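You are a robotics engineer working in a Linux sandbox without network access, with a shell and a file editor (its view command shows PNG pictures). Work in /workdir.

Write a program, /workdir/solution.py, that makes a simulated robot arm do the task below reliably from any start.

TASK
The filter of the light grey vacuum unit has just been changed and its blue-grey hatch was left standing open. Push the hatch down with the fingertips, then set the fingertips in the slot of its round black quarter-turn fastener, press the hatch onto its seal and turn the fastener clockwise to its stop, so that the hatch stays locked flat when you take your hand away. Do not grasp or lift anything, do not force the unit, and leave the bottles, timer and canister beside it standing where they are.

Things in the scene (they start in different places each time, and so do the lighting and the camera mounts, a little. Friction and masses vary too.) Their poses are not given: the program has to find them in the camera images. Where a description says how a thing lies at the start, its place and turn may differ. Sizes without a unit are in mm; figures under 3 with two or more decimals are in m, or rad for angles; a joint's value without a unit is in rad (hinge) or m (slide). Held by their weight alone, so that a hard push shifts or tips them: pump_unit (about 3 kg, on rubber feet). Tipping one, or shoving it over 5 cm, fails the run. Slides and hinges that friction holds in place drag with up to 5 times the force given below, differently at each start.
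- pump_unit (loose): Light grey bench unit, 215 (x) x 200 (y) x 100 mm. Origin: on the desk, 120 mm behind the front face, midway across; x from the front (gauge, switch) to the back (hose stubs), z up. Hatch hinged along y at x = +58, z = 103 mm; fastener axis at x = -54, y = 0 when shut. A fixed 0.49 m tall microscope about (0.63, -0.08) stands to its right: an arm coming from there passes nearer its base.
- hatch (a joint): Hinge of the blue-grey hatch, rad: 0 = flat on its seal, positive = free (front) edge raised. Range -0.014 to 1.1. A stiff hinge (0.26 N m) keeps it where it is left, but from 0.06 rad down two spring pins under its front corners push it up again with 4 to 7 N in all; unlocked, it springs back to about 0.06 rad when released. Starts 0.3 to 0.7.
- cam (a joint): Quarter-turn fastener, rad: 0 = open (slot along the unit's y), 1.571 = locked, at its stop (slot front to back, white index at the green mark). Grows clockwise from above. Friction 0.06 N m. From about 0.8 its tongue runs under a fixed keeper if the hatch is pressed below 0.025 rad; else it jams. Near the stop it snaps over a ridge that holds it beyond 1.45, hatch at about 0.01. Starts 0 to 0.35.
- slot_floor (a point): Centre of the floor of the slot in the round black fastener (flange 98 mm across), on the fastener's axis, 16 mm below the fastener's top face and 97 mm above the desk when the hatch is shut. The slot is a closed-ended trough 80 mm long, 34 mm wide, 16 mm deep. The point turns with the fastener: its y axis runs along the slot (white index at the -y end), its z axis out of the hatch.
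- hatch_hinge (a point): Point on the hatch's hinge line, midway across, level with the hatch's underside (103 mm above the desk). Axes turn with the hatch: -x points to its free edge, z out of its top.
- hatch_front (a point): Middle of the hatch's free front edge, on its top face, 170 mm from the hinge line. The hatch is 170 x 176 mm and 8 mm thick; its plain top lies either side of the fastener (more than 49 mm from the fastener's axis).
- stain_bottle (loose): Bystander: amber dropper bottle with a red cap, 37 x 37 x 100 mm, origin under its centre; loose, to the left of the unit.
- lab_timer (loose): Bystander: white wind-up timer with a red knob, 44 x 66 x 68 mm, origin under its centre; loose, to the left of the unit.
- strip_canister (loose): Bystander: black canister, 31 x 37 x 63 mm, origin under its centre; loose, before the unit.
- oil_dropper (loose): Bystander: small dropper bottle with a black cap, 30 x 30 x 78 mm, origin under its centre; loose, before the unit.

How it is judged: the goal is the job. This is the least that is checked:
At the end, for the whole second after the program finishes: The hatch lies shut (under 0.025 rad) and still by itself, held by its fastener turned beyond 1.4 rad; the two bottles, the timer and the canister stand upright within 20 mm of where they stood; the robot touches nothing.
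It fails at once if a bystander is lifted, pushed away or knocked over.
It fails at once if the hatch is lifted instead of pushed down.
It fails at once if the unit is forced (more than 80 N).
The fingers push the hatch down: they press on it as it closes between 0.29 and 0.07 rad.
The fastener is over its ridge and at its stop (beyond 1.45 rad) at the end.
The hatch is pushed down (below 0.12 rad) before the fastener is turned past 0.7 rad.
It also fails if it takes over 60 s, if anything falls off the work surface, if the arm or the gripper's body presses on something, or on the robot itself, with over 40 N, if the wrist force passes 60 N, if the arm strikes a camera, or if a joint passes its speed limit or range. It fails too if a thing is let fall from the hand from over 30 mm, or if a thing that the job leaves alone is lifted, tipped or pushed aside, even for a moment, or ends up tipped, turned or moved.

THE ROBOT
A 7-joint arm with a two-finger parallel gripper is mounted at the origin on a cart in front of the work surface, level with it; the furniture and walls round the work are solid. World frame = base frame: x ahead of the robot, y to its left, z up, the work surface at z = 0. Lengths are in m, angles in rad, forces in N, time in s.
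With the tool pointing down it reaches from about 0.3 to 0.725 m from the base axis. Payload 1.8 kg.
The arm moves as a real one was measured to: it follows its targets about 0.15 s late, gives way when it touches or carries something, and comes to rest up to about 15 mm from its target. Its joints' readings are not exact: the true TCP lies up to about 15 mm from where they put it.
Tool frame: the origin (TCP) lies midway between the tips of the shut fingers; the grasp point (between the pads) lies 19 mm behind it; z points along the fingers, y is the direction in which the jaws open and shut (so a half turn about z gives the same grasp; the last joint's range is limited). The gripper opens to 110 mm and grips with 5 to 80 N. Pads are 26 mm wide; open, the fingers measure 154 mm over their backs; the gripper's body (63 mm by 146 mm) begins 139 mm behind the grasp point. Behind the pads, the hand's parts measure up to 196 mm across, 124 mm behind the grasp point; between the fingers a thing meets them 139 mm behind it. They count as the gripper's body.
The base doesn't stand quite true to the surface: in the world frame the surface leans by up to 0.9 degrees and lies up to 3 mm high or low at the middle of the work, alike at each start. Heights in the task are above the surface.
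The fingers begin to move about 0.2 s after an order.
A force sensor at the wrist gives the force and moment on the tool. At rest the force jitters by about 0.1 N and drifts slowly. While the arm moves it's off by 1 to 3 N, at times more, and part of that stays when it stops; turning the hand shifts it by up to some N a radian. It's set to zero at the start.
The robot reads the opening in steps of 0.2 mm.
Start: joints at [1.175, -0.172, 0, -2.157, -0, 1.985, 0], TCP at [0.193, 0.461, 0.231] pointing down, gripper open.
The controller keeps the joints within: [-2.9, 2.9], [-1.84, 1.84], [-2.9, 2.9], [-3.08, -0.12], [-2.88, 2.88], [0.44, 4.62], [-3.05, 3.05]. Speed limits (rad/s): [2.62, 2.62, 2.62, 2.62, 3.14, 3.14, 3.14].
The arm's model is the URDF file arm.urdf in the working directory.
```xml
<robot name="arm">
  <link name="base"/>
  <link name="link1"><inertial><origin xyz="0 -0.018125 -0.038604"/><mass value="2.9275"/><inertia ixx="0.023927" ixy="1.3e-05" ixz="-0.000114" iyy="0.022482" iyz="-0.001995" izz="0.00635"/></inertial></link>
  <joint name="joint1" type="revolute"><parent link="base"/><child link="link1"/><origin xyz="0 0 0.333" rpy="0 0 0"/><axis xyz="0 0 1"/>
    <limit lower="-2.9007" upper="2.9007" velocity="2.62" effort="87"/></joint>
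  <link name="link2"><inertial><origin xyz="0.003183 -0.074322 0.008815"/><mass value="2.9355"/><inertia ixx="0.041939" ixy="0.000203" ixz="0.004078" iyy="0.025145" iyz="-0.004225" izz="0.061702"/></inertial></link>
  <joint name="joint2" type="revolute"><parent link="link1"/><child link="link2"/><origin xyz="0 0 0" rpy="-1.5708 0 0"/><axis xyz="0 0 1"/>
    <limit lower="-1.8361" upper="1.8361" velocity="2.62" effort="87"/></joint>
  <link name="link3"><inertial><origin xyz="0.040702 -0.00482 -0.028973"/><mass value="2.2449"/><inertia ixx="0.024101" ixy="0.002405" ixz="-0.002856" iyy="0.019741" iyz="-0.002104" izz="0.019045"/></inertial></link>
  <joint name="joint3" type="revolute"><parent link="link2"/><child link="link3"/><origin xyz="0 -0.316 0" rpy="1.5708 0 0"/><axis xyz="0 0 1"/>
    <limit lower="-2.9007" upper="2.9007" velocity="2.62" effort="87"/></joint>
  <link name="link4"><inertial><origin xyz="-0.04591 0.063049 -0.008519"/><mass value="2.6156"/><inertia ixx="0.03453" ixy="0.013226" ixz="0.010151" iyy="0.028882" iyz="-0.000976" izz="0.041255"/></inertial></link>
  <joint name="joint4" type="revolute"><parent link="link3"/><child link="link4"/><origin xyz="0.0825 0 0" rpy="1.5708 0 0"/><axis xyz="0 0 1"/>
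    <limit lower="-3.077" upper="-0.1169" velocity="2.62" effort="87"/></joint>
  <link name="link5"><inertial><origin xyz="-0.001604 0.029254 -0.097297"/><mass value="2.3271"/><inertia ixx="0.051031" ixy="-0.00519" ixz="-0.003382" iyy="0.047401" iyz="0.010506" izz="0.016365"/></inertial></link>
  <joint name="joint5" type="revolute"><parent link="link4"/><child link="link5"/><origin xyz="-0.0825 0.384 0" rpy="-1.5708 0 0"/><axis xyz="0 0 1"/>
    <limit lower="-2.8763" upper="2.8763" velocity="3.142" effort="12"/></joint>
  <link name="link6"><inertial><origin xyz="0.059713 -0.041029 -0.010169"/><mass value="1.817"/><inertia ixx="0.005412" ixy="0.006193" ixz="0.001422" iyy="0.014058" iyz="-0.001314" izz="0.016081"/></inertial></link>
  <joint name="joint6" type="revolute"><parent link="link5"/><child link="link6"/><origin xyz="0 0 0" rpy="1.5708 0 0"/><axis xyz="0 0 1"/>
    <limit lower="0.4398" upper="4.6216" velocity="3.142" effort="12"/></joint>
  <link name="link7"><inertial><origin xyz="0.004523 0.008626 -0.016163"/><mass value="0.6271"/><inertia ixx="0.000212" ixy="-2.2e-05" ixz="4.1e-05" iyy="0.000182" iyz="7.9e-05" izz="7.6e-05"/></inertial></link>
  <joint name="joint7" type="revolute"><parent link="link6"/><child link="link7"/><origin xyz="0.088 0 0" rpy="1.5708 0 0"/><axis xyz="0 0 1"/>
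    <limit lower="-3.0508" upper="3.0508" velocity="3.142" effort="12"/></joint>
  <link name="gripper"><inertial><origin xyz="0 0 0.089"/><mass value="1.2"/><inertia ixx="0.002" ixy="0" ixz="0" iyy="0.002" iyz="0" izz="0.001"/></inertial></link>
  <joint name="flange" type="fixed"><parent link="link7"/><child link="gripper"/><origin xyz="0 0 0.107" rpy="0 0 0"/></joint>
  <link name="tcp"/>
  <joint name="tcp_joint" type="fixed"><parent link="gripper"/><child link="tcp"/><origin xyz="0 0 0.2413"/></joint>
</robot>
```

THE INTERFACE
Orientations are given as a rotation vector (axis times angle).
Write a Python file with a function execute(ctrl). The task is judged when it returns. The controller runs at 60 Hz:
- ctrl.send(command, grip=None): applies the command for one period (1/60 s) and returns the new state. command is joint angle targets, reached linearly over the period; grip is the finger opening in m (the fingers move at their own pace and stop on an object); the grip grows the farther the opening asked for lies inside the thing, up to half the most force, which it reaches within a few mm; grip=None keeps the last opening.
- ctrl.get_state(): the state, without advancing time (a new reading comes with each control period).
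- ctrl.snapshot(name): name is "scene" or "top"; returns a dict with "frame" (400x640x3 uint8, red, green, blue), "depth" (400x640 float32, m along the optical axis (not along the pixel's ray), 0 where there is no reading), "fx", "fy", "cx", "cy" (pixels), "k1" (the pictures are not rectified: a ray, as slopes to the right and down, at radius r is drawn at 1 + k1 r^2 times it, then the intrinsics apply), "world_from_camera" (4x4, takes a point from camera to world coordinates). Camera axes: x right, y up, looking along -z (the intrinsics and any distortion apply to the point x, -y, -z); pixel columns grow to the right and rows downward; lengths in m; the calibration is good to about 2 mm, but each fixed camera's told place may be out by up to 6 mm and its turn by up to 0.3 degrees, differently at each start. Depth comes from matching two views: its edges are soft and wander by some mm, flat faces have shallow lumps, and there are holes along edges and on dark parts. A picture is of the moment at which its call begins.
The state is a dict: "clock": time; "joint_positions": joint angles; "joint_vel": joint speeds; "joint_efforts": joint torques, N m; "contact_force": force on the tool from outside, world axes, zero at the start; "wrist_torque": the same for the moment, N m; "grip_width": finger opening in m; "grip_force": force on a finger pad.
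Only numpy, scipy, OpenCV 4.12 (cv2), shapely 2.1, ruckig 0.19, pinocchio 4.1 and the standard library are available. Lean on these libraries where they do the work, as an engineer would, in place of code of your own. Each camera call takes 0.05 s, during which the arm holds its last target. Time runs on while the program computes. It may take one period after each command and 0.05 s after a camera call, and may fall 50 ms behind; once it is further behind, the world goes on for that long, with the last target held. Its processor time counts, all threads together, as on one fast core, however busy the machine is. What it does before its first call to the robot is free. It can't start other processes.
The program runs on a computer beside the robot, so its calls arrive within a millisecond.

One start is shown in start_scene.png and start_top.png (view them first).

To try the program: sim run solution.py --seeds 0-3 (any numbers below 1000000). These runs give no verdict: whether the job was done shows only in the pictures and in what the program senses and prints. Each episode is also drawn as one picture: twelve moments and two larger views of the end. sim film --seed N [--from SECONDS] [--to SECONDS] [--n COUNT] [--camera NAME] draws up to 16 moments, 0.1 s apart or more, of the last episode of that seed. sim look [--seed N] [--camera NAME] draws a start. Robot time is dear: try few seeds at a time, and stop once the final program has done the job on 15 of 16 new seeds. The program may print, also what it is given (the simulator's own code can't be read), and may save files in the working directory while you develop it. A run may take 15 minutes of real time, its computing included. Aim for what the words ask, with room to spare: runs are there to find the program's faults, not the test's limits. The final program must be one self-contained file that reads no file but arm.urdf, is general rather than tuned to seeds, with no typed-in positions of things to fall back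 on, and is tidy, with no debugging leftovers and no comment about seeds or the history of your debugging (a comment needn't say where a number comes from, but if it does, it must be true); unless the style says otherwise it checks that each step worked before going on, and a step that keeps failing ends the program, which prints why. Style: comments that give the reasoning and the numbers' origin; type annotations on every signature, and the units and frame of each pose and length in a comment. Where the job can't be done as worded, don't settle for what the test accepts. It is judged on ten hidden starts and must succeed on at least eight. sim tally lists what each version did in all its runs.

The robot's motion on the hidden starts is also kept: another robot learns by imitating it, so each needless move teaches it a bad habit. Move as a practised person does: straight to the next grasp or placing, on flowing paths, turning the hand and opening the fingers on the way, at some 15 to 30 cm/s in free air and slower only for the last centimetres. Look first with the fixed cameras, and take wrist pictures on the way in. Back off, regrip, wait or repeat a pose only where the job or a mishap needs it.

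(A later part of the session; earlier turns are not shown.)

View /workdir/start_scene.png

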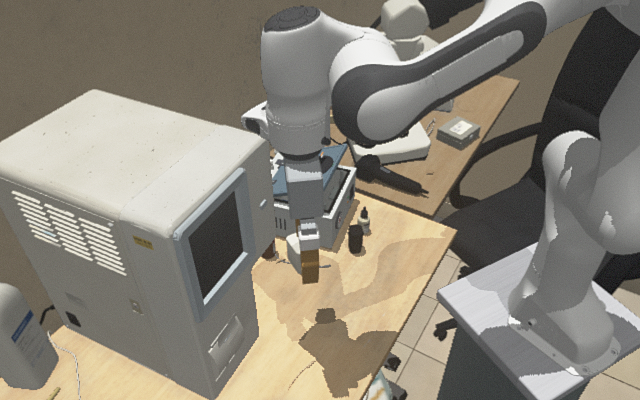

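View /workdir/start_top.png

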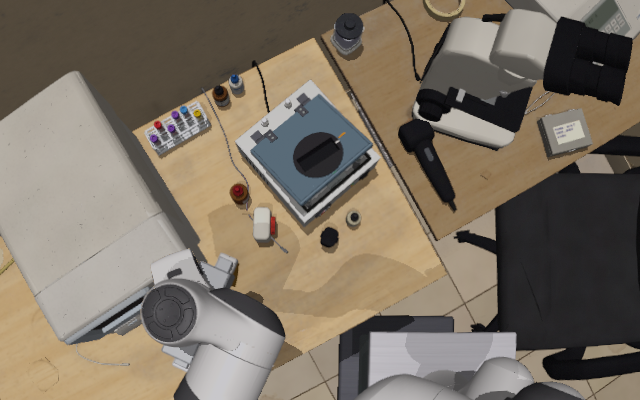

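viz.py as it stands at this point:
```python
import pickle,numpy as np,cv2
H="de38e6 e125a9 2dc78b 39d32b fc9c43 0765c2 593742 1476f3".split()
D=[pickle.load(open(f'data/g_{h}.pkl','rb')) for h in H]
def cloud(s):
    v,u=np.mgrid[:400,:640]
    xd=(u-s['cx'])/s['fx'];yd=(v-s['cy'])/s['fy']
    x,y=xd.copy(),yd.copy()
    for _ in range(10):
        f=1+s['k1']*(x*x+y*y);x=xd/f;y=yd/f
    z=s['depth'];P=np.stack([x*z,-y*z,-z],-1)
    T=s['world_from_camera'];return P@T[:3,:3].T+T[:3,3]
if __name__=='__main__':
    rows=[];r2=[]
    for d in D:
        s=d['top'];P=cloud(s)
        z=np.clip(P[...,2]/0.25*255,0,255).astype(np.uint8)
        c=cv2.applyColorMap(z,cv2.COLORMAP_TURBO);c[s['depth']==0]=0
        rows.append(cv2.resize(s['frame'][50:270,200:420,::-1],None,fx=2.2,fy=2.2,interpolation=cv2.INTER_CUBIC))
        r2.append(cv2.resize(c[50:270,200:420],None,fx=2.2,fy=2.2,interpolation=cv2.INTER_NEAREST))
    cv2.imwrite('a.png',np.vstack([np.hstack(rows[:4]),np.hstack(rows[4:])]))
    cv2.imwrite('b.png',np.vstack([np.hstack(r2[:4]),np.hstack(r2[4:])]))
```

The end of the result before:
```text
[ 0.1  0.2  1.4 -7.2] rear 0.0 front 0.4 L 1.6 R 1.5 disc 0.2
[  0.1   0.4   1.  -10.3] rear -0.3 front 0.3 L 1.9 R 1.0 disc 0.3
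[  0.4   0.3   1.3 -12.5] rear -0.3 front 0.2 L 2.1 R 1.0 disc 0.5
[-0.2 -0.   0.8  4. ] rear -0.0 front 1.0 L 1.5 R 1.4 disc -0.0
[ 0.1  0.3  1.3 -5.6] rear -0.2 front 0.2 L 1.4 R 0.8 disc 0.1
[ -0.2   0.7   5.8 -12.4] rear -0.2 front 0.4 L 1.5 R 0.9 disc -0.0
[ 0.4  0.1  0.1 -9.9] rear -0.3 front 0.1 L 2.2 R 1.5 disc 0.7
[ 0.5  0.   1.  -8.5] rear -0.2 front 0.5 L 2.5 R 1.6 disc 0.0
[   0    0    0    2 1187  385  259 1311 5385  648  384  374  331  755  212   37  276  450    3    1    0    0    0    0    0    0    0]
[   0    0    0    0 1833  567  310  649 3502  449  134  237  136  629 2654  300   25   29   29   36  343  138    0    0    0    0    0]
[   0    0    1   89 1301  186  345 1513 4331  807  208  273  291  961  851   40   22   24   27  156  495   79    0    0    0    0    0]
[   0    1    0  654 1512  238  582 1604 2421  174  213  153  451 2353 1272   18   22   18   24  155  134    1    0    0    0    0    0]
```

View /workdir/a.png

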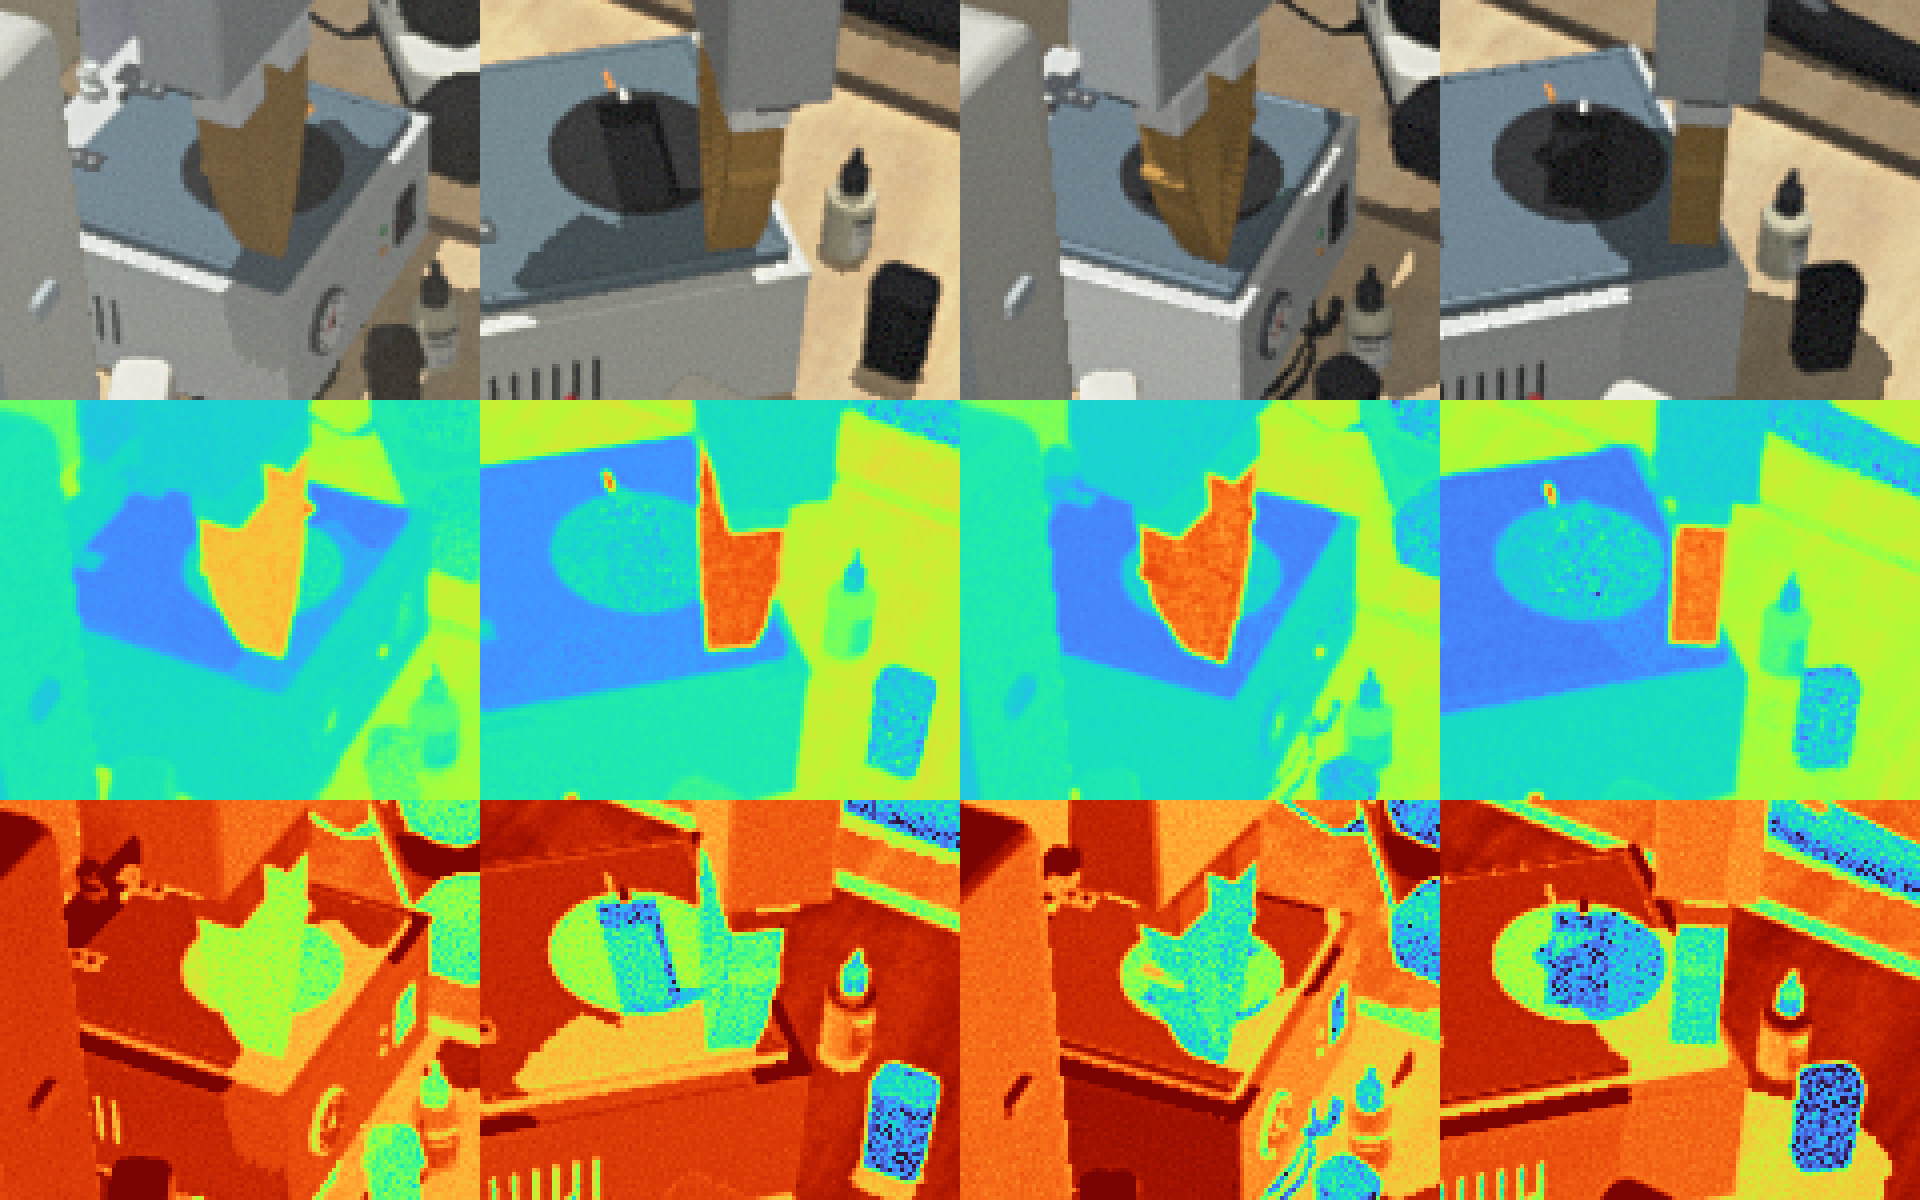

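```bash
cd /workdir; cat > solution.py <<'E'
"""Shut the vacuum unit's hatch and lock its quarter-turn fastener.

1. The top camera gives the pose of the hatch and the turn of the fastener.
2. The shut fingertips push the hatch down onto its seal, beside the fastener.
3. One scene picture, taken at that moment, shows fingertips and fastener on the same plane.
   Their offset in it is free of the camera's and the arm's absolute errors (up to some 15 mm
   each), which the slot, 8 mm wider than the fingers, would not forgive.
4. The fingers hop into the slot, press, turn clockwise to the stop and leave.
5. A last scene picture checks that the hatch stayed down and the index is at its mark.

Units are m, rad, N and s. Frames:
  world  the robot's base frame. "Arm coordinates" are world coordinates as the joint readings
         give them, "camera coordinates" those that one camera's calibration gives.
  hatch  origin on the hinge line, midway across; -x to the free edge, z out of the top.
The tool always points down; its yaw is the heading of its x axis, anticlockwise from world x.
"""

from collections import deque
from collections.abc import Callable
from dataclasses import dataclass
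from typing import Any

import cv2
import numpy as np
import pinocchio as pin
from numpy.typing import ArrayLike, NDArray
from ruckig import InputParameter, Ruckig, Trajectory
from scipy.interpolate import BSpline
from scipy.optimize import least_squares

Array = NDArray[np.float64]
Mask = NDArray[np.bool_]

DT = 1 / 60  # s, control period
UP = np.array([0.0, 0.0, 1.0])  # world

# The unit, from the task's description (m, hatch frame, unless marked).
HINGE_HEIGHT = 0.103  # above the desk
HATCH_LENGTH, HATCH_WIDTH, HATCH_TOP = 0.170, 0.176, 0.008
FASTENER_X = -0.112  # its axis: unit x = -54 mm, with the hinge at +58 mm
FLANGE_RADIUS = 0.049
FLANGE_TOP = 0.010  # 97 + 16 mm above the desk, less the hinge's height
SLOT_LENGTH, SLOT_DEPTH = 0.080, 0.016
AJAR = 0.06  # rad, where the spring pins leave the unlocked hatch
SHUT = 0.025  # rad, the hatch counts as shut below this
CAM_RIDGE, CAM_STOP = 1.45, 1.571  # rad, clockwise from open

# A fingertip is a wedge (m, tool frame). The pad's width is given; the rest was fitted to
# the fingers' outline in scene pictures.
PAD_WIDTH = 0.026
TIP_THICKNESS = 0.001
TIP_TAPER = 0.5  # thickness gained per length
WEDGE_LENGTH = 0.06

# Where to push (m, hatch frame): far from the hinge for leverage, some 20 mm from both the
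# flange and the edges, and on the left, the side that the arm and the scene camera are on.
PUSH_POINT = np.array([-0.135, 0.067, HATCH_TOP])
# With the wedges' 9 mm each at the rim, this opening leaves 11 mm to either end of the slot.
SLOT_OPENING = 0.040  # m

# Shutting the hatch takes at most 5 x 0.26 N m (hinge) + 7 N x 0.16 m (pins) = 2.4 N m: 18 N at
# the push point and 22 N at the fastener. 4 N more cover the force sensor's error.
PUSH_FORCE, PRESS_FORCE = 22.0, 26.0  # N
STOP_TORQUE = 1.2  # N m
FORCE_LIMIT = 42.0  # N, give up here, well short of the wrist's 60 N
ATTEMPTS = 3


class StepFailed(Exception):
    """A step did not work; the message says why."""


def about_z(angle: float) -> Array:
    """Rotation matrix for `angle` (rad) about z."""
    return pin.rpy.rpyToMatrix(0.0, 0.0, angle)


# --------------------------------------------------------------------------------- seeing


@dataclass(frozen=True)
class Hatch:
    """Pose of the hatch, in camera coordinates."""

    x: float  # m, middle of the hinge line
    y: float  # m
    yaw: float  # rad, heading of the unit's x axis
    angle: float  # rad, opening of the hinge

    def frame(self, angle: float) -> pin.SE3:
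        """World-from-hatch transform (m) with the hinge at `angle` (rad)."""
        return pin.SE3(pin.rpy.rpyToMatrix(0.0, angle, self.yaw),
                       np.array([self.x, self.y, HINGE_HEIGHT]))


class View:
    """One camera picture and its geometry. Pixels are (column, row)."""

    def __init__(self, shot: dict[str, Any]) -> None:
        self.rgb = shot["frame"].astype(np.float32)
        self.depth = shot["depth"]  # m, along the optical axis
        self.eye = shot["world_from_camera"][:3, 3]  # m, world
        self.axes = shot["world_from_camera"][:3, :3] * [1, -1, -1]  # right, down, ahead
        self.matrix = np.array([[shot["fx"], 0, shot["cx"]], [0, shot["fy"], shot["cy"]], [0, 0, 1]])
        self.distortion = np.array([shot["k1"], 0.0, 0.0, 0.0])
        # Red against blue, a ratio that shadows hardly change. Measured: hatch -0.06 to -0.15,
        # grey and black parts about 0, desk up to 0.2, amber fingers 0.3 to 0.45.
        red, _, blue = cv2.split(cv2.GaussianBlur(self.rgb, (3, 3), 0.6))
        self.warmth = (red - blue) / (red + blue + 10)

    def rays(self, pixels: Array) -> Array:
        """World directions through `pixels`, scaled to unit depth."""
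        slopes = cv2.undistortPoints(pixels.astype(float).reshape(-1, 1, 2), self.matrix, self.distortion)
        return np.c_[slopes[:, 0], np.ones(len(pixels))] @ self.axes.T

    def project(self, points: Array) -> Array:
        """Pixels of `points` (m, world)."""
        local = (np.reshape(points, (-1, 3)) - self.eye) @ self.axes
        return cv2.projectPoints(local, np.zeros(3), np.zeros(3), self.matrix, self.distortion)[0][:, 0]

    def cloud(self, mask: Mask) -> Array:
        """Points (m, world) of the pixels in `mask` that have a depth."""
        rows, cols = np.nonzero(mask & (self.depth > 0))
        if not len(rows):
            return np.empty((0, 3))
        return self.eye + self.rays(np.c_[cols, rows]) * self.depth[rows, cols, None]

    def on_plane(self, rays: Array, frame: pin.SE3, height: float) -> Array:
        """x and y (m, in `frame`) at which `rays` meet that frame's plane z = `height` (m)."""
        eye, local = frame.actInv(self.eye), rays @ frame.rotation
        return eye[:2] + local[:, :2] * (height - eye[2]) / local[:, 2:]

    def around(self, point: Array, radius: float) -> Mask:
        """The pixels that a ball of `radius` (m) at `point` (m, world) covers."""
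        size = radius * self.matrix[0, 0] / ((point - self.eye) @ self.axes[:, 2])
        centre = self.project(point)[0].round().astype(int).tolist()
        return cv2.circle(np.zeros(self.depth.shape, np.uint8), centre, int(size), 1, -1) > 0

    def blue(self, region: Mask) -> Mask:
        """The hatch-coloured pixels of `region`; Otsu's split from grey follows the light's tint."""
        levels = np.clip((self.warmth + 0.25) * 500, 0, 255).astype(np.uint8)
        cool = levels[region & (self.warmth < 0.08)]
        if not len(cool):
            raise StepFailed("the hatch is not in view")
        split, _ = cv2.threshold(cool[:, None], 0, 255, cv2.THRESH_OTSU)
        return region & (cv2.medianBlur(levels, 3) <= split)

    def outline(self, mask: Mask) -> tuple[Array, Array, Array]:
        """Subpixel edge points of `mask`, and the colours just inside and just outside them.

        The two pixels at an edge are mixes of the colours either side, and the shares say where
        the edge runs, wherever the threshold behind `mask` happened to cut.
        """
        found = []
        for order, grid, image in ((1, mask, self.rgb), (-1, mask.T, self.rgb.transpose(1, 0, 2))):
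            rows, cols = np.nonzero((grid[:, :-3] == grid[:, 1:-2]) & (grid[:, 1:-2] != grid[:, 2:-1])
                                    & (grid[:, 2:-1] == grid[:, 3:]))
            run = image[rows[:, None], cols[:, None] + np.arange(4)]
            first, last = run[:, 0], run[:, 3]
            step = first - last
            shares = np.einsum("nkc,nc->nk", run[:, 1:3] - last[:, None], step)
            shares /= np.maximum((step**2).sum(1, keepdims=True), 1)
            pixels = np.c_[cols + 0.5 + np.clip(shares, 0, 1).sum(1), rows][:, ::order]
            leaving = grid[rows, cols][:, None]
            found.append((pixels, np.where(leaving, first, last), np.where(leaving, last, first)))
        pixels, inside, outside = (np.vstack(part) for part in zip(*found))
        return pixels, inside, outside


def blobs(mask: Mask, count: int) -> list[Mask]:
    """The `count` largest connected parts of `mask`, largest first."""
    _, labels, stats, _ = cv2.connectedComponentsWithStats(mask.astype(np.uint8))
    return [labels == 1 + i for i in np.argsort(-stats[1:, cv2.CC_STAT_AREA])[:count]]


def find_hatch(view: View) -> Hatch:
    """Fit the open hatch, with its round fastener, to the top picture."""
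    # The hatch covers over 4000 pixels, 0.10 to 0.22 m above the desk. The rim of its depth
    # picture is soft, so only the inner part is used.
    for blob in blobs(view.warmth < -0.05, 3):
        cloud = view.cloud(cv2.erode(blob.astype(np.uint8), np.ones((7, 7))) > 0)
        if len(cloud) > 1000 and 0.09 < np.median(cloud[:, 2]) < 0.23:
            break
    else:
        raise StepFailed("no blue-grey hatch in the top picture")

    # The plane through the depth points is a first guess, good to about 0.1 rad and 10 mm.
    middle = cloud.mean(0)
    normal = np.linalg.svd(cloud - middle, full_matrices=False)[2][2]
    normal *= np.sign(normal[2])
    yaw, angle = np.arctan2(normal[1], normal[0]), np.arccos(normal[2])
    hinge = middle + pin.rpy.rpyToMatrix(0.0, angle, yaw) @ [0.075, 0, -HATCH_TOP]

    rays = view.rays(view.outline(blobs(view.blue(view.around(middle, 0.15)), 1)[0])[0])

    def misfit(pose: Array) -> Array:
        """Distance (m) of each edge point from the nearer of the plate's and the flange's edge."""
        frame = Hatch(*pose).frame(pose[3])
        half = np.array([HATCH_LENGTH, HATCH_WIDTH]) / 2
        # The plate's sides are blue too: its outline is that of its top and its underside.
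        plate = np.minimum(*((np.abs(view.on_plane(rays, frame, z) + [half[0], 0]) - half).max(1)
                             for z in (0.0, HATCH_TOP)))
        flange = np.hypot(*(view.on_plane(rays, frame, FLANGE_TOP) - [FASTENER_X, 0]).T) - FLANGE_RADIUS
        return np.where(np.abs(plate) < np.abs(flange), plate, flange)

    pose = np.array([hinge[0], hinge[1], yaw, angle])
    for scale in (0.006, 0.0015):  # m; coarse to pull in, then fine to ignore hinges and marks
        pose = least_squares(misfit, pose, loss="cauchy", f_scale=scale, x_scale=[1, 1, 10, 10], ftol=1e-4).x
    if np.mean(np.abs(misfit(pose)) < 0.003) < 0.5:
        raise StepFailed("the blue-grey shape in the top picture does not match the hatch")
    return Hatch(*pose)


def find_turn(view: View, frame: pin.SE3) -> float:
    """The fastener's turn (rad), from its white index; `frame` is world-from-hatch."""
    turns = np.arange(-0.3, CAM_STOP + 0.3, 0.01)
    radii = np.linspace(SLOT_LENGTH / 2 + 0.001, FLANGE_RADIUS - 0.003, 4)  # between slot and rim
    local = np.stack([FASTENER_X - np.outer(np.sin(turns), radii), -np.outer(np.cos(turns), radii),
                      np.full((len(turns), len(radii)), FLANGE_TOP)], axis=-1)
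    pixels = view.project(local @ frame.rotation.T + frame.translation).astype(np.float32)
    whiteness = cv2.remap(view.rgb, pixels.reshape(len(turns), -1, 2), None, cv2.INTER_LINEAR).min(2).mean(1)
    floor, peak = np.median(whiteness), whiteness.max()
    if peak < floor + 15:  # grey levels; the pixel noise is about 3
        raise StepFailed("the fastener's white index is not in view")
    near = np.abs(turns - turns[whiteness.argmax()]) < 0.15
    return float(np.average(turns, weights=near * np.maximum(whiteness - (floor + peak) / 2, 0)))


def fit_shift(points: Array, distance: Callable[[Array], Array], what: str) -> Array:
    """The shift (m) of a plane shape that best lays its edge on `points` (m, same plane).

    `distance` gives the signed distance (m) of points from the unshifted edge. A grid search over
    the 40 mm that camera and arm can be out keeps the fit from settling on a wrong edge.
    """
    steps = np.arange(-0.040, 0.041, 0.003)
    grid = np.stack(np.meshgrid(steps, steps), axis=-1).reshape(-1, 2)
    support = np.exp(-(distance(points - grid[:, None]) / 0.003) ** 2).sum(1)
    fit = least_squares(lambda shift: distance(points - shift), grid[support.argmax()],
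                        loss="cauchy", f_scale=0.001, x_scale=0.001)
    if np.sum(np.abs(fit.fun) < 0.002) < 25:
        raise StepFailed(f"too little of {what} shows in the scene picture")
    return fit.x


def find_flange(view: View, frame: pin.SE3) -> Array:
    """x and y (m) of the fastener's axis in `frame`, the expected world-from-hatch transform."""
    expected = np.array([FASTENER_X, 0.0, FLANGE_TOP])
    pixels, inside, outside = view.outline(view.blue(view.around(frame.act(expected), 0.09)))
    # Keep the edges from blue to black: darker than the hatch, and not the fingers' amber.
    black = (outside[:, 2] < 0.8 * inside[:, 2]) & (outside[:, 0] < 1.4 * outside[:, 2] + 5)
    if not black.any():
        raise StepFailed("the fastener is not in the scene picture")
    # The flange stands 2 mm proud: its near edge shows at the foot, its far edge at the top.
    points = view.on_plane(view.rays(pixels[black]), frame, (HATCH_TOP + FLANGE_TOP) / 2) - expected[:2]
    return expected[:2] + fit_shift(points, lambda p: np.linalg.norm(p, axis=-1) - FLANGE_RADIUS, "the fastener")


def find_fingertips(view: View, frame: pin.SE3, tool: pin.SE3, opening: float, height: float) -> Array:
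    """x and y (m, in `frame`) of the TCP, which rests on that frame's plane z = `height` (m).

    `tool` is the tool's pose in arm coordinates and `opening` (m) that of the fingers.
    """
    expected = np.r_[frame.actInv(tool.translation)[:2], height]
    tip = frame.act(expected)
    region = view.around(tip + 0.02 * UP, 0.07)
    # The fingers are the warmest thing there; three quarters of their level clears the desk's.
    amber = region & (view.warmth > 0.75 * np.percentile(view.warmth[region], 95))
    pixels = view.outline(amber)[0]
    if not len(pixels):
        raise StepFailed("the fingertips are not in the scene picture")

    # Each finger's outline, cast from the camera onto the plane, as half-planes n . p <= c.
    fingers = []
    for side in (-1, 1):
        corners = np.array([[x, side * (opening / 2 + y), -z] for x in (-PAD_WIDTH / 2, PAD_WIDTH / 2)
                            for z in (0, WEDGE_LENGTH) for y in (0, TIP_THICKNESS + TIP_TAPER * z)])
        cast = view.on_plane(tip + corners @ tool.rotation.T - view.eye, frame, height)
        hull = cast[cv2.convexHull(cast.astype(np.float32), returnPoints=False)[:, 0]]
        normals = (np.roll(hull, -1, axis=0) - hull) @ [[0, -1], [1, 0]]
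        normals /= np.linalg.norm(normals, axis=1, keepdims=True)
        fingers.append((normals, (hull * normals).sum(1)))

    def distance(points: Array) -> Array:
        """Signed distance (m) of `points` (m, on the plane) from the fingers' outline."""
        return np.minimum(*((points @ normals.T - offsets).max(-1) for normals, offsets in fingers))

    # Only the edges near the tips: further up the fingers are no longer plain wedges.
    lowest = view.project(tip)[0]
    pixels = pixels[pixels[:, 1] > view.project(tip + 0.035 * UP)[0, 1]]
    return expected[:2] + fit_shift(view.on_plane(view.rays(pixels), frame, height), distance, "the fingertips")


def look_for_slot(view: View, hatch: Hatch, tool: pin.SE3, opening: float, height: float) -> Array:
    """The fastener's axis (x, y in m, arm coordinates), while the fingertips hold the hatch shut.

    `tool` is the tool's pose (arm coordinates), `opening` (m) that of the fingers and `height`
    (m, hatch frame) that of the face they press on.
    """
    frame = hatch.frame(0.0)
    offset = find_flange(view, frame) - find_fingertips(view, frame, tool, opening, height)
    return tool.translation[:2] + frame.rotation[:2, :2] @ offset


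# --------------------------------------------------------------------------------- moving


class Arm:
    """Cartesian control of the downward tool. A pose is [x, y, z, yaw] (m, rad), arm coordinates."""

    LAG = 9  # periods: the arm follows its targets 0.15 s late
    JOINTS = [0, 1, 3, 4, 5, 6]  # joint 3 stays at zero, which keeps the elbow up
    TRIM_LIMIT = np.array([0.015, 0.015, 0.015, 0.05])  # m, rad

    def __init__(self, ctrl: Any) -> None:
        self.model = pin.buildModelFromUrdf("arm.urdf")
        self.data = self.model.createData()
        self.tcp = self.model.getFrameId("tcp")
        self.ctrl = ctrl
        self.state = ctrl.get_state()
        self.joints = np.array(self.state["joint_positions"])  # rad, the last command
        self.target = self.pose
        self.recent = deque([self.target] * self.LAG, maxlen=self.LAG)
        self.trim = np.zeros(4)  # added to the target, against the joints' friction
        self.speed = 0.0  # m/s, of the target along its path
        self.opening: float | None = None  # m, asked of the fingers

    def forward(self, joints: Array) -> pin.SE3:
        """World-from-tool transform (m) at `joints` (rad)."""
        pin.framesForwardKinematics(self.model, self.data, joints)
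        return self.data.oMf[self.tcp].copy()

    @property
    def tool(self) -> pin.SE3:
        """World-from-tool transform (m) by the joint readings."""
        return self.forward(np.asarray(self.state["joint_positions"]))

    @property
    def pose(self) -> Array:
        """The pose by the joint readings."""
        tool = self.tool
        return np.r_[tool.translation, np.arctan2(tool.rotation[1, 0], tool.rotation[0, 0])]

    @property
    def press(self) -> float:
        """Force (N) with which the tool presses down."""
        return float(self.state["contact_force"][2])

    @property
    def twist(self) -> float:
        """Moment (N m) with which the tool twists clockwise."""
        return float(self.state["wrist_torque"][2])

    def look(self, camera: str) -> View:
        """Take a picture."""
        return View(self.ctrl.snapshot(camera))

    def step(self, target: Array, trimmed: ArrayLike = 0) -> None:
        """Command the pose `target` for one period.

        Friction leaves the arm some 5 mm off its target, more than the slot allows, so the error
        is integrated away along the axes flagged in `trimmed`. In contact the error is the arm
        giving way, and is left alone.
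        """
        error = self.recent[0] - self.pose
        self.trim = np.clip(self.trim + 4.0 * DT * error * trimmed, -self.TRIM_LIMIT, self.TRIM_LIMIT)
        self.speed = float(np.linalg.norm(target[:3] - self.target[:3]) / DT)
        self.target = np.array(target)
        self.recent.append(self.target)

        command = self.target + self.trim
        rotation = about_z(command[3]) @ np.diag([1.0, -1.0, -1.0])
        for _ in range(2):  # Newton steps; the last command is within a few mm
            tool = self.forward(self.joints)
            jacobian = pin.computeFrameJacobian(self.model, self.data, self.joints, self.tcp, pin.LOCAL_WORLD_ALIGNED)
            miss = np.r_[command[:3] - tool.translation, pin.log3(rotation @ tool.rotation.T)]
            self.joints[self.JOINTS] += np.linalg.solve(jacobian[:, self.JOINTS], miss)
        self.state = self.ctrl.send(self.joints.copy(), self.opening)

    def follow(self, points: list[Array], yaw: float, top_speed: float, end_speed: float,
               opening: float | None = None) -> None:
        """Glide from the target past `points` to the last of them (m, arm coordinates).

        The path is the B-spline of the points, run at up to `top_speed` and left at `end_speed`
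        (m/s). On the way the hand turns to `yaw` (rad) and, once the fingers are unloaded, they
        move to `opening` (m).
        """
        controls = np.array([self.target[:3], *points])
        degree = min(3, len(points))
        knots = np.r_[[0] * degree, np.linspace(0, 1, len(controls) - degree + 1), [1] * degree]
        path = BSpline(knots, controls, degree)(np.linspace(0, 1, 300))
        lengths = np.r_[0, np.cumsum(np.linalg.norm(np.diff(path, axis=0), axis=1))]
        first_yaw = self.target[3]
        for travelled in timed(lengths[-1], top_speed, end_speed, 0.7):
            share = travelled / lengths[-1]
            free = self.press < 4.0  # N, above the sensor's error in motion
            if free and opening is not None:
                self.opening = opening
            position = [np.interp(travelled, lengths, axis) for axis in path.T]
            self.step(np.r_[position, first_yaw + (yaw - first_yaw) * share**2 * (3 - 2 * share)], free)
            self.check_force()

    def pressing_speed(self, force: float, top_speed: float) -> float:
        """Speed (m/s, up to `top_speed`) at which to advance so as to press with `force` (N).

        The arm gives about 1 mm per N, so this gain settles in 0.2 s, a little over its lag.
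        """
        return float(np.clip(0.005 * (force - self.press), -top_speed, top_speed))

    def check_force(self) -> None:
        """Give up if the hand pushes far harder than the job needs."""
        force = np.linalg.norm(self.state["contact_force"])
        if force > FORCE_LIMIT:
            raise StepFailed(f"the hand met {force:.0f} N")


def timed(distance: float, top_speed: float, end_speed: float, acceleration: float) -> list[float]:
    """Positions, one per period, of a jerk-limited move from rest over `distance` (m or rad)."""
    move, trajectory = InputParameter(1), Trajectory(1)
    move.current_position, move.target_position = [0.0], [distance]
    move.target_velocity, move.max_velocity = [end_speed], [top_speed]
    move.max_acceleration, move.max_jerk = [acceleration], [6 * acceleration]
    Ruckig(1).calculate(move, trajectory)
    return [trajectory.at_time(t)[0][0] for t in np.arange(trajectory.duration, 0, -DT)[::-1]]


# -------------------------------------------------------------------------------- the job


def push_hatch(arm: Arm, hatch: Hatch, yaw: float) -> None:
    """Reach over the hatch and swing it onto its seal, with the hand at `yaw` (rad)."""
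    lever, speed = -PUSH_POINT[0], 0.08  # m, m/s
    # Join the push point's arc 0.2 rad (27 mm) above the hatch, which covers the errors of
    # camera and arm, and on its tangent, so that the reach flows into the push.
    angle = hatch.angle + 0.2
    frame = hatch.frame(angle)
    entry = frame.act(PUSH_POINT)
    # The hand starts close beside a tall instrument, which a plain swing about the base would
    # hit. So the path sets off between that swing and the line to the base, and rising, to
    # clear the hatch's raised edge.
    start = arm.target[:3]
    inward = -np.r_[start[:2], 0] / np.linalg.norm(start[:2])
    swing = np.cross(inward, UP) * np.sign(np.cross(inward, UP) @ (entry - start))
    arm.follow([start + 0.10 * inward + 0.07 * swing + 0.04 * UP, entry + 0.07 * frame.rotation[:, 2], entry],
               yaw, 0.28, speed, opening=0.0)

    # Follow the arc, so that the fingertips do not slide, and then go straight down.
    sunk = 0.0  # m, of the target below the shut hatch
    for _ in range(int(6 / DT)):
        if arm.press > PUSH_FORCE - 1.5:
            break
        advance = arm.pressing_speed(PUSH_FORCE, speed) * DT
        if angle > 0:
            angle -= advance / lever
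        elif sunk < 0.05:  # twice what the arm gives under this force
            sunk += advance
        arm.step(np.r_[hatch.frame(angle).act(PUSH_POINT) - sunk * UP, yaw])
    else:
        raise StepFailed("the fingertips found nothing to push on")
    # Height by the joint readings is good to 15 mm; the slot's depth is checked more finely later.
    gap = arm.pose[2] - (HINGE_HEIGHT + HATCH_TOP)
    if abs(gap) > 0.018:
        raise StepFailed(f"the push ended {gap * 1e3:+.0f} mm from the shut hatch's height")


def set_in_slot(arm: Arm, axis: Array, yaw: float, seal: float) -> bool:
    """Hop into the slot and press the hatch shut there; False if the fingertips missed it.

    `axis` is the fastener's x and y and `seal` the height of the shut hatch's top (m, arm
    coordinates); `yaw` (rad) lays the fingers' travel along the slot.
    """
    shut_rim = seal + FLANGE_TOP - HATCH_TOP
    rim = shut_rim - FASTENER_X * AJAR  # the hatch springs up as the fingers leave
    cruise = rim + 0.018
    here = arm.target[:2]
    arm.follow([np.r_[here, rim], np.r_[here, cruise], np.r_[axis, cruise], np.r_[axis, rim + 0.004]],
               yaw, 0.16, 0.02, opening=SLOT_OPENING)

    across = about_z(yaw)[:2, 0]
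    committed = False
    for tick in range(int(5 / DT)):
        if arm.press > PRESS_FORCE - 2:
            break
        # There are 4 mm to spare on either side: slow down above the rim while more than 1 mm off.
        off = abs(across @ (arm.pose[:2] - axis))
        committed |= arm.pose[2] < rim or tick * DT > 1.5
        share = 1.0 if committed else np.clip((0.002 - off) / 0.001, 0, 1)
        speed = min(share * arm.pressing_speed(PRESS_FORCE, 0.06), arm.speed + 0.4 * DT)
        free = arm.press < 3.0
        arm.step(arm.target - [0, 0, speed * DT, 0], [free, free, 0, free])
        arm.check_force()
    else:
        raise StepFailed("the fingertips found nothing to press on")
    depth = shut_rim - arm.pose[2]
    # On the floor of the slot, with the hatch low enough for the tongue to pass the keeper?
    return bool(depth > SLOT_DEPTH + FASTENER_X * SHUT)


def turn_to_stop(arm: Arm, remaining: float) -> None:
    """Keep pressing and turn clockwise until the fastener stops, about `remaining` rad on."""
    creep = 0.25  # rad/s
    rest = arm.twist
    first_yaw = arm.target[3]
    planned = timed(max(remaining, 0.1), 1.3, creep, 4.0)
    turns = np.r_[planned, planned[-1] + np.arange(1, int(0.45 / creep / DT)) * creep * DT]
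    for turn in turns:
        if arm.twist - rest > STOP_TORQUE:
            return
        height = arm.target[2] - 0.5 * arm.pressing_speed(PRESS_FORCE, 0.03) * DT
        arm.step(np.r_[arm.target[:2], height, first_yaw - turn])
        arm.check_force()


def withdraw(arm: Arm, seal: float) -> None:
    """Let go of the twist and rise clear of the hatch, whose top is at `seal` (m, arm coordinates)."""
    arm.follow([np.r_[arm.target[:2], seal + 0.07]], arm.pose[3], 0.2, 0.0)
    for _ in range(arm.LAG):
        arm.step(arm.target)


def lock_hatch(arm: Arm) -> None:
    """Do the job; raises StepFailed if it cannot be done."""
    top = arm.look("top")
    hatch = find_hatch(top)
    turn = find_turn(top, hatch.frame(hatch.angle))

    push_hatch(arm, hatch, hatch.yaw - turn)
    seal = arm.pose[2]
    axis = look_for_slot(arm.look("scene"), hatch, arm.tool, arm.state["grip_width"], HATCH_TOP)
    if not set_in_slot(arm, axis, hatch.yaw - turn, seal):
        raise StepFailed("missed")
    turn_to_stop(arm, CAM_STOP - turn)
    withdraw(arm, seal)
    view = arm.look("scene")


def execute(ctrl: Any) -> None:
    """Entry point."""
    arm = Arm(ctrl)
    try:
        lock_hatch(arm)
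    except StepFailed as failure:
        print(f"Stopped: {failure}.")
E
cat > dev.py <<'E'
import sys;sys.path.insert(0,'/workdir')
import pickle,hashlib,numpy as np,traceback,os
import solution as S
PROBE=os.path.exists('/workdir/PROBE')
def execute(ctrl):
    R={'log':[],'shots':[],'calls':[]};tag=['start']
    step0,look0=S.Arm.step,S.Arm.look
    def step(a,*k,**kw):
        step0(a,*k,**kw);s=a.state
        R['log'].append((tag[0],np.r_[s['clock'],a.target,a.pose,a.trim,s['contact_force'],s['wrist_torque'],s['grip_width'],s['grip_force'],a.joints,s['joint_positions']]))
    def look(a,c):
        d=ctrl.snapshot(c);R['shots'].append((c,d,a.state));return S.View(d)
    S.Arm.step,S.Arm.look=step,look
    def wrap(n):
        f=getattr(S,n)
        def g(*k,**kw):
            tag[0]=n;r=f(*k,**kw)
            if n=='set_in_slot':
                R['axis']=k[1];R['yaw']=k[2];R['seal']=k[3];a=k[0]
                print(' in slot: depth %.1f off'%((k[3]+.002-a.pose[2])*1e3),((a.pose[:2]-k[1])@S.about_z(k[2])[:2,:2]*1e3).round(1))
                if PROBE and r: probe(*k)
            if r is not None: print(n,'t=%.2f'%ctrl.get_state()['clock'],np.round(r,4) if isinstance(r,(float,np.ndarray)) else r)
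            return r
        setattr(S,n,g)
    def probe(a,axis,yaw,seal):
        tag[0]='probe';keep=a.target.copy()
        a.follow([np.r_[axis,seal-.001]],yaw,.05,0)
        for _ in range(40):a.step(a.target,1)
        c=a.target.copy();out=[]
        for d in S.about_z(yaw)[:,:2].T:
            w=[]
            for sg in(1,-1):
                for _ in range(400):
                    if -sg*d@a.state['contact_force']>4:break
                    a.step(a.target+np.r_[sg*d*.012/60,0])
                w.append(d[:2]@(a.pose[:2]-axis)*1e3)
            a.follow([c[:3]],yaw,.05,0)
            for _ in range(40):a.step(a.target,1)
            out.append(w)
        print(' PROBE across centre %.1f play %.1f | along centre %.1f play %.1f'%(np.mean(out[0]),out[0][0]-out[0][1],np.mean(out[1]),out[1][0]-out[1][1]))
        R['probe']=out
        while a.press<24:a.step(a.target-[0,0,a.pressing_speed(26,.04)/60,0])
    for n in 'find_hatch find_turn push_hatch look_for_slot set_in_slot turn_to_stop withdraw inspect'.split():
        if hasattr(S,n):wrap(n)
    try:S.execute(ctrl)
    except Exception:traceback.print_exc(file=sys.stdout)
    h=hashlib.md5(R['shots'][0][1]['world_from_camera'].tobytes()).hexdigest()[:6];print(h)
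    pickle.dump(R,open(f'/workdir/data/r_{h}.pkl','wb'))
E
cat > t1.py <<'E'
import pickle,time,numpy as np
import solution as S
from viz import D
class C:
    def get_state(s):return {'joint_positions':np.array([1.175,-.172,0,-2.157,0,1.985,0])}
a=S.Arm(C())
for d in D:
    t=time.time();v=S.View(d['top']);h=S.find_hatch(v);print(np.round([h.x,h.y,h.yaw,h.angle,S.find_turn(v,h.frame(h.angle)),time.time()-t],3))
for k in "de38e6 e125a9 2dc78b 39d32b".split():
    E=pickle.load(open(f'data/e1_{k}.pkl','rb'));h=S.find_hatch(S.View(E['top0']))
    for n in '234':
        t=time.time();v=S.View(E['scene'+n]);st=E['q'+n];T=a.forward(st['joint_positions']);f=h.frame(0 if n=='2' else .055)
        fl=S.find_flange(v,f);ht=f.actInv(T.translation)[2]-.003;ft=S.find_fingertips(v,f,T,st['grip_width'],ht)
        print(k,n,((fl-[S.FASTENER_X,0])*1e3).round(1),((ft-f.actInv(T.translation)[:2])*1e3).round(1),round(time.time()-t,3))
E
python t1.py
```

```text
[0.599 0.318 0.565 0.371 0.023 0.129]
[0.384 0.417 1.31  0.636 0.082 0.058]
[0.599 0.358 0.687 0.476 0.16  0.032]
[0.407 0.4   1.357 0.398 0.355 0.038]
[0.556 0.347 0.782 0.628 0.327 0.034]
[0.468 0.348 1.123 0.572 0.087 0.034]
[0.602 0.318 0.573 0.583 0.015 0.033]
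[0.418 0.394 0.972 0.448 0.042 0.032]
de38e6 2 [-8.3  7.6] [-17.3  10.1] 0.033
de38e6 3 [-11.5  12.2] [-18.9  15. ] 0.038
de38e6 4 [-10.9  12.1] [-18.9  14.9] 0.037
e125a9 2 [ 0.5 -2.5] [-1.3 10. ] 0.03
e125a9 3 [0.6 0.1] [-0.2 13.4] 0.031
e125a9 4 [0.8 0.2] [ 0.7 14. ] 0.034
2dc78b 2 [-3.8 17.5] [-8.7 19. ] 0.029
2dc78b 3 [-5.4 21.3] [-10.1  24.6] 0.034
2dc78b 4 [-6.  20.8] [-10.5  25.1] 0.033
39d32b 2 [11.7  0.5] [-1.9  7.8] 0.028
39d32b 3 [11.6 -0.5] [-0.1 10.6] 0.029
39d32b 4 [11.7 -0.5] [ 0.8 11.7] 0.031
```

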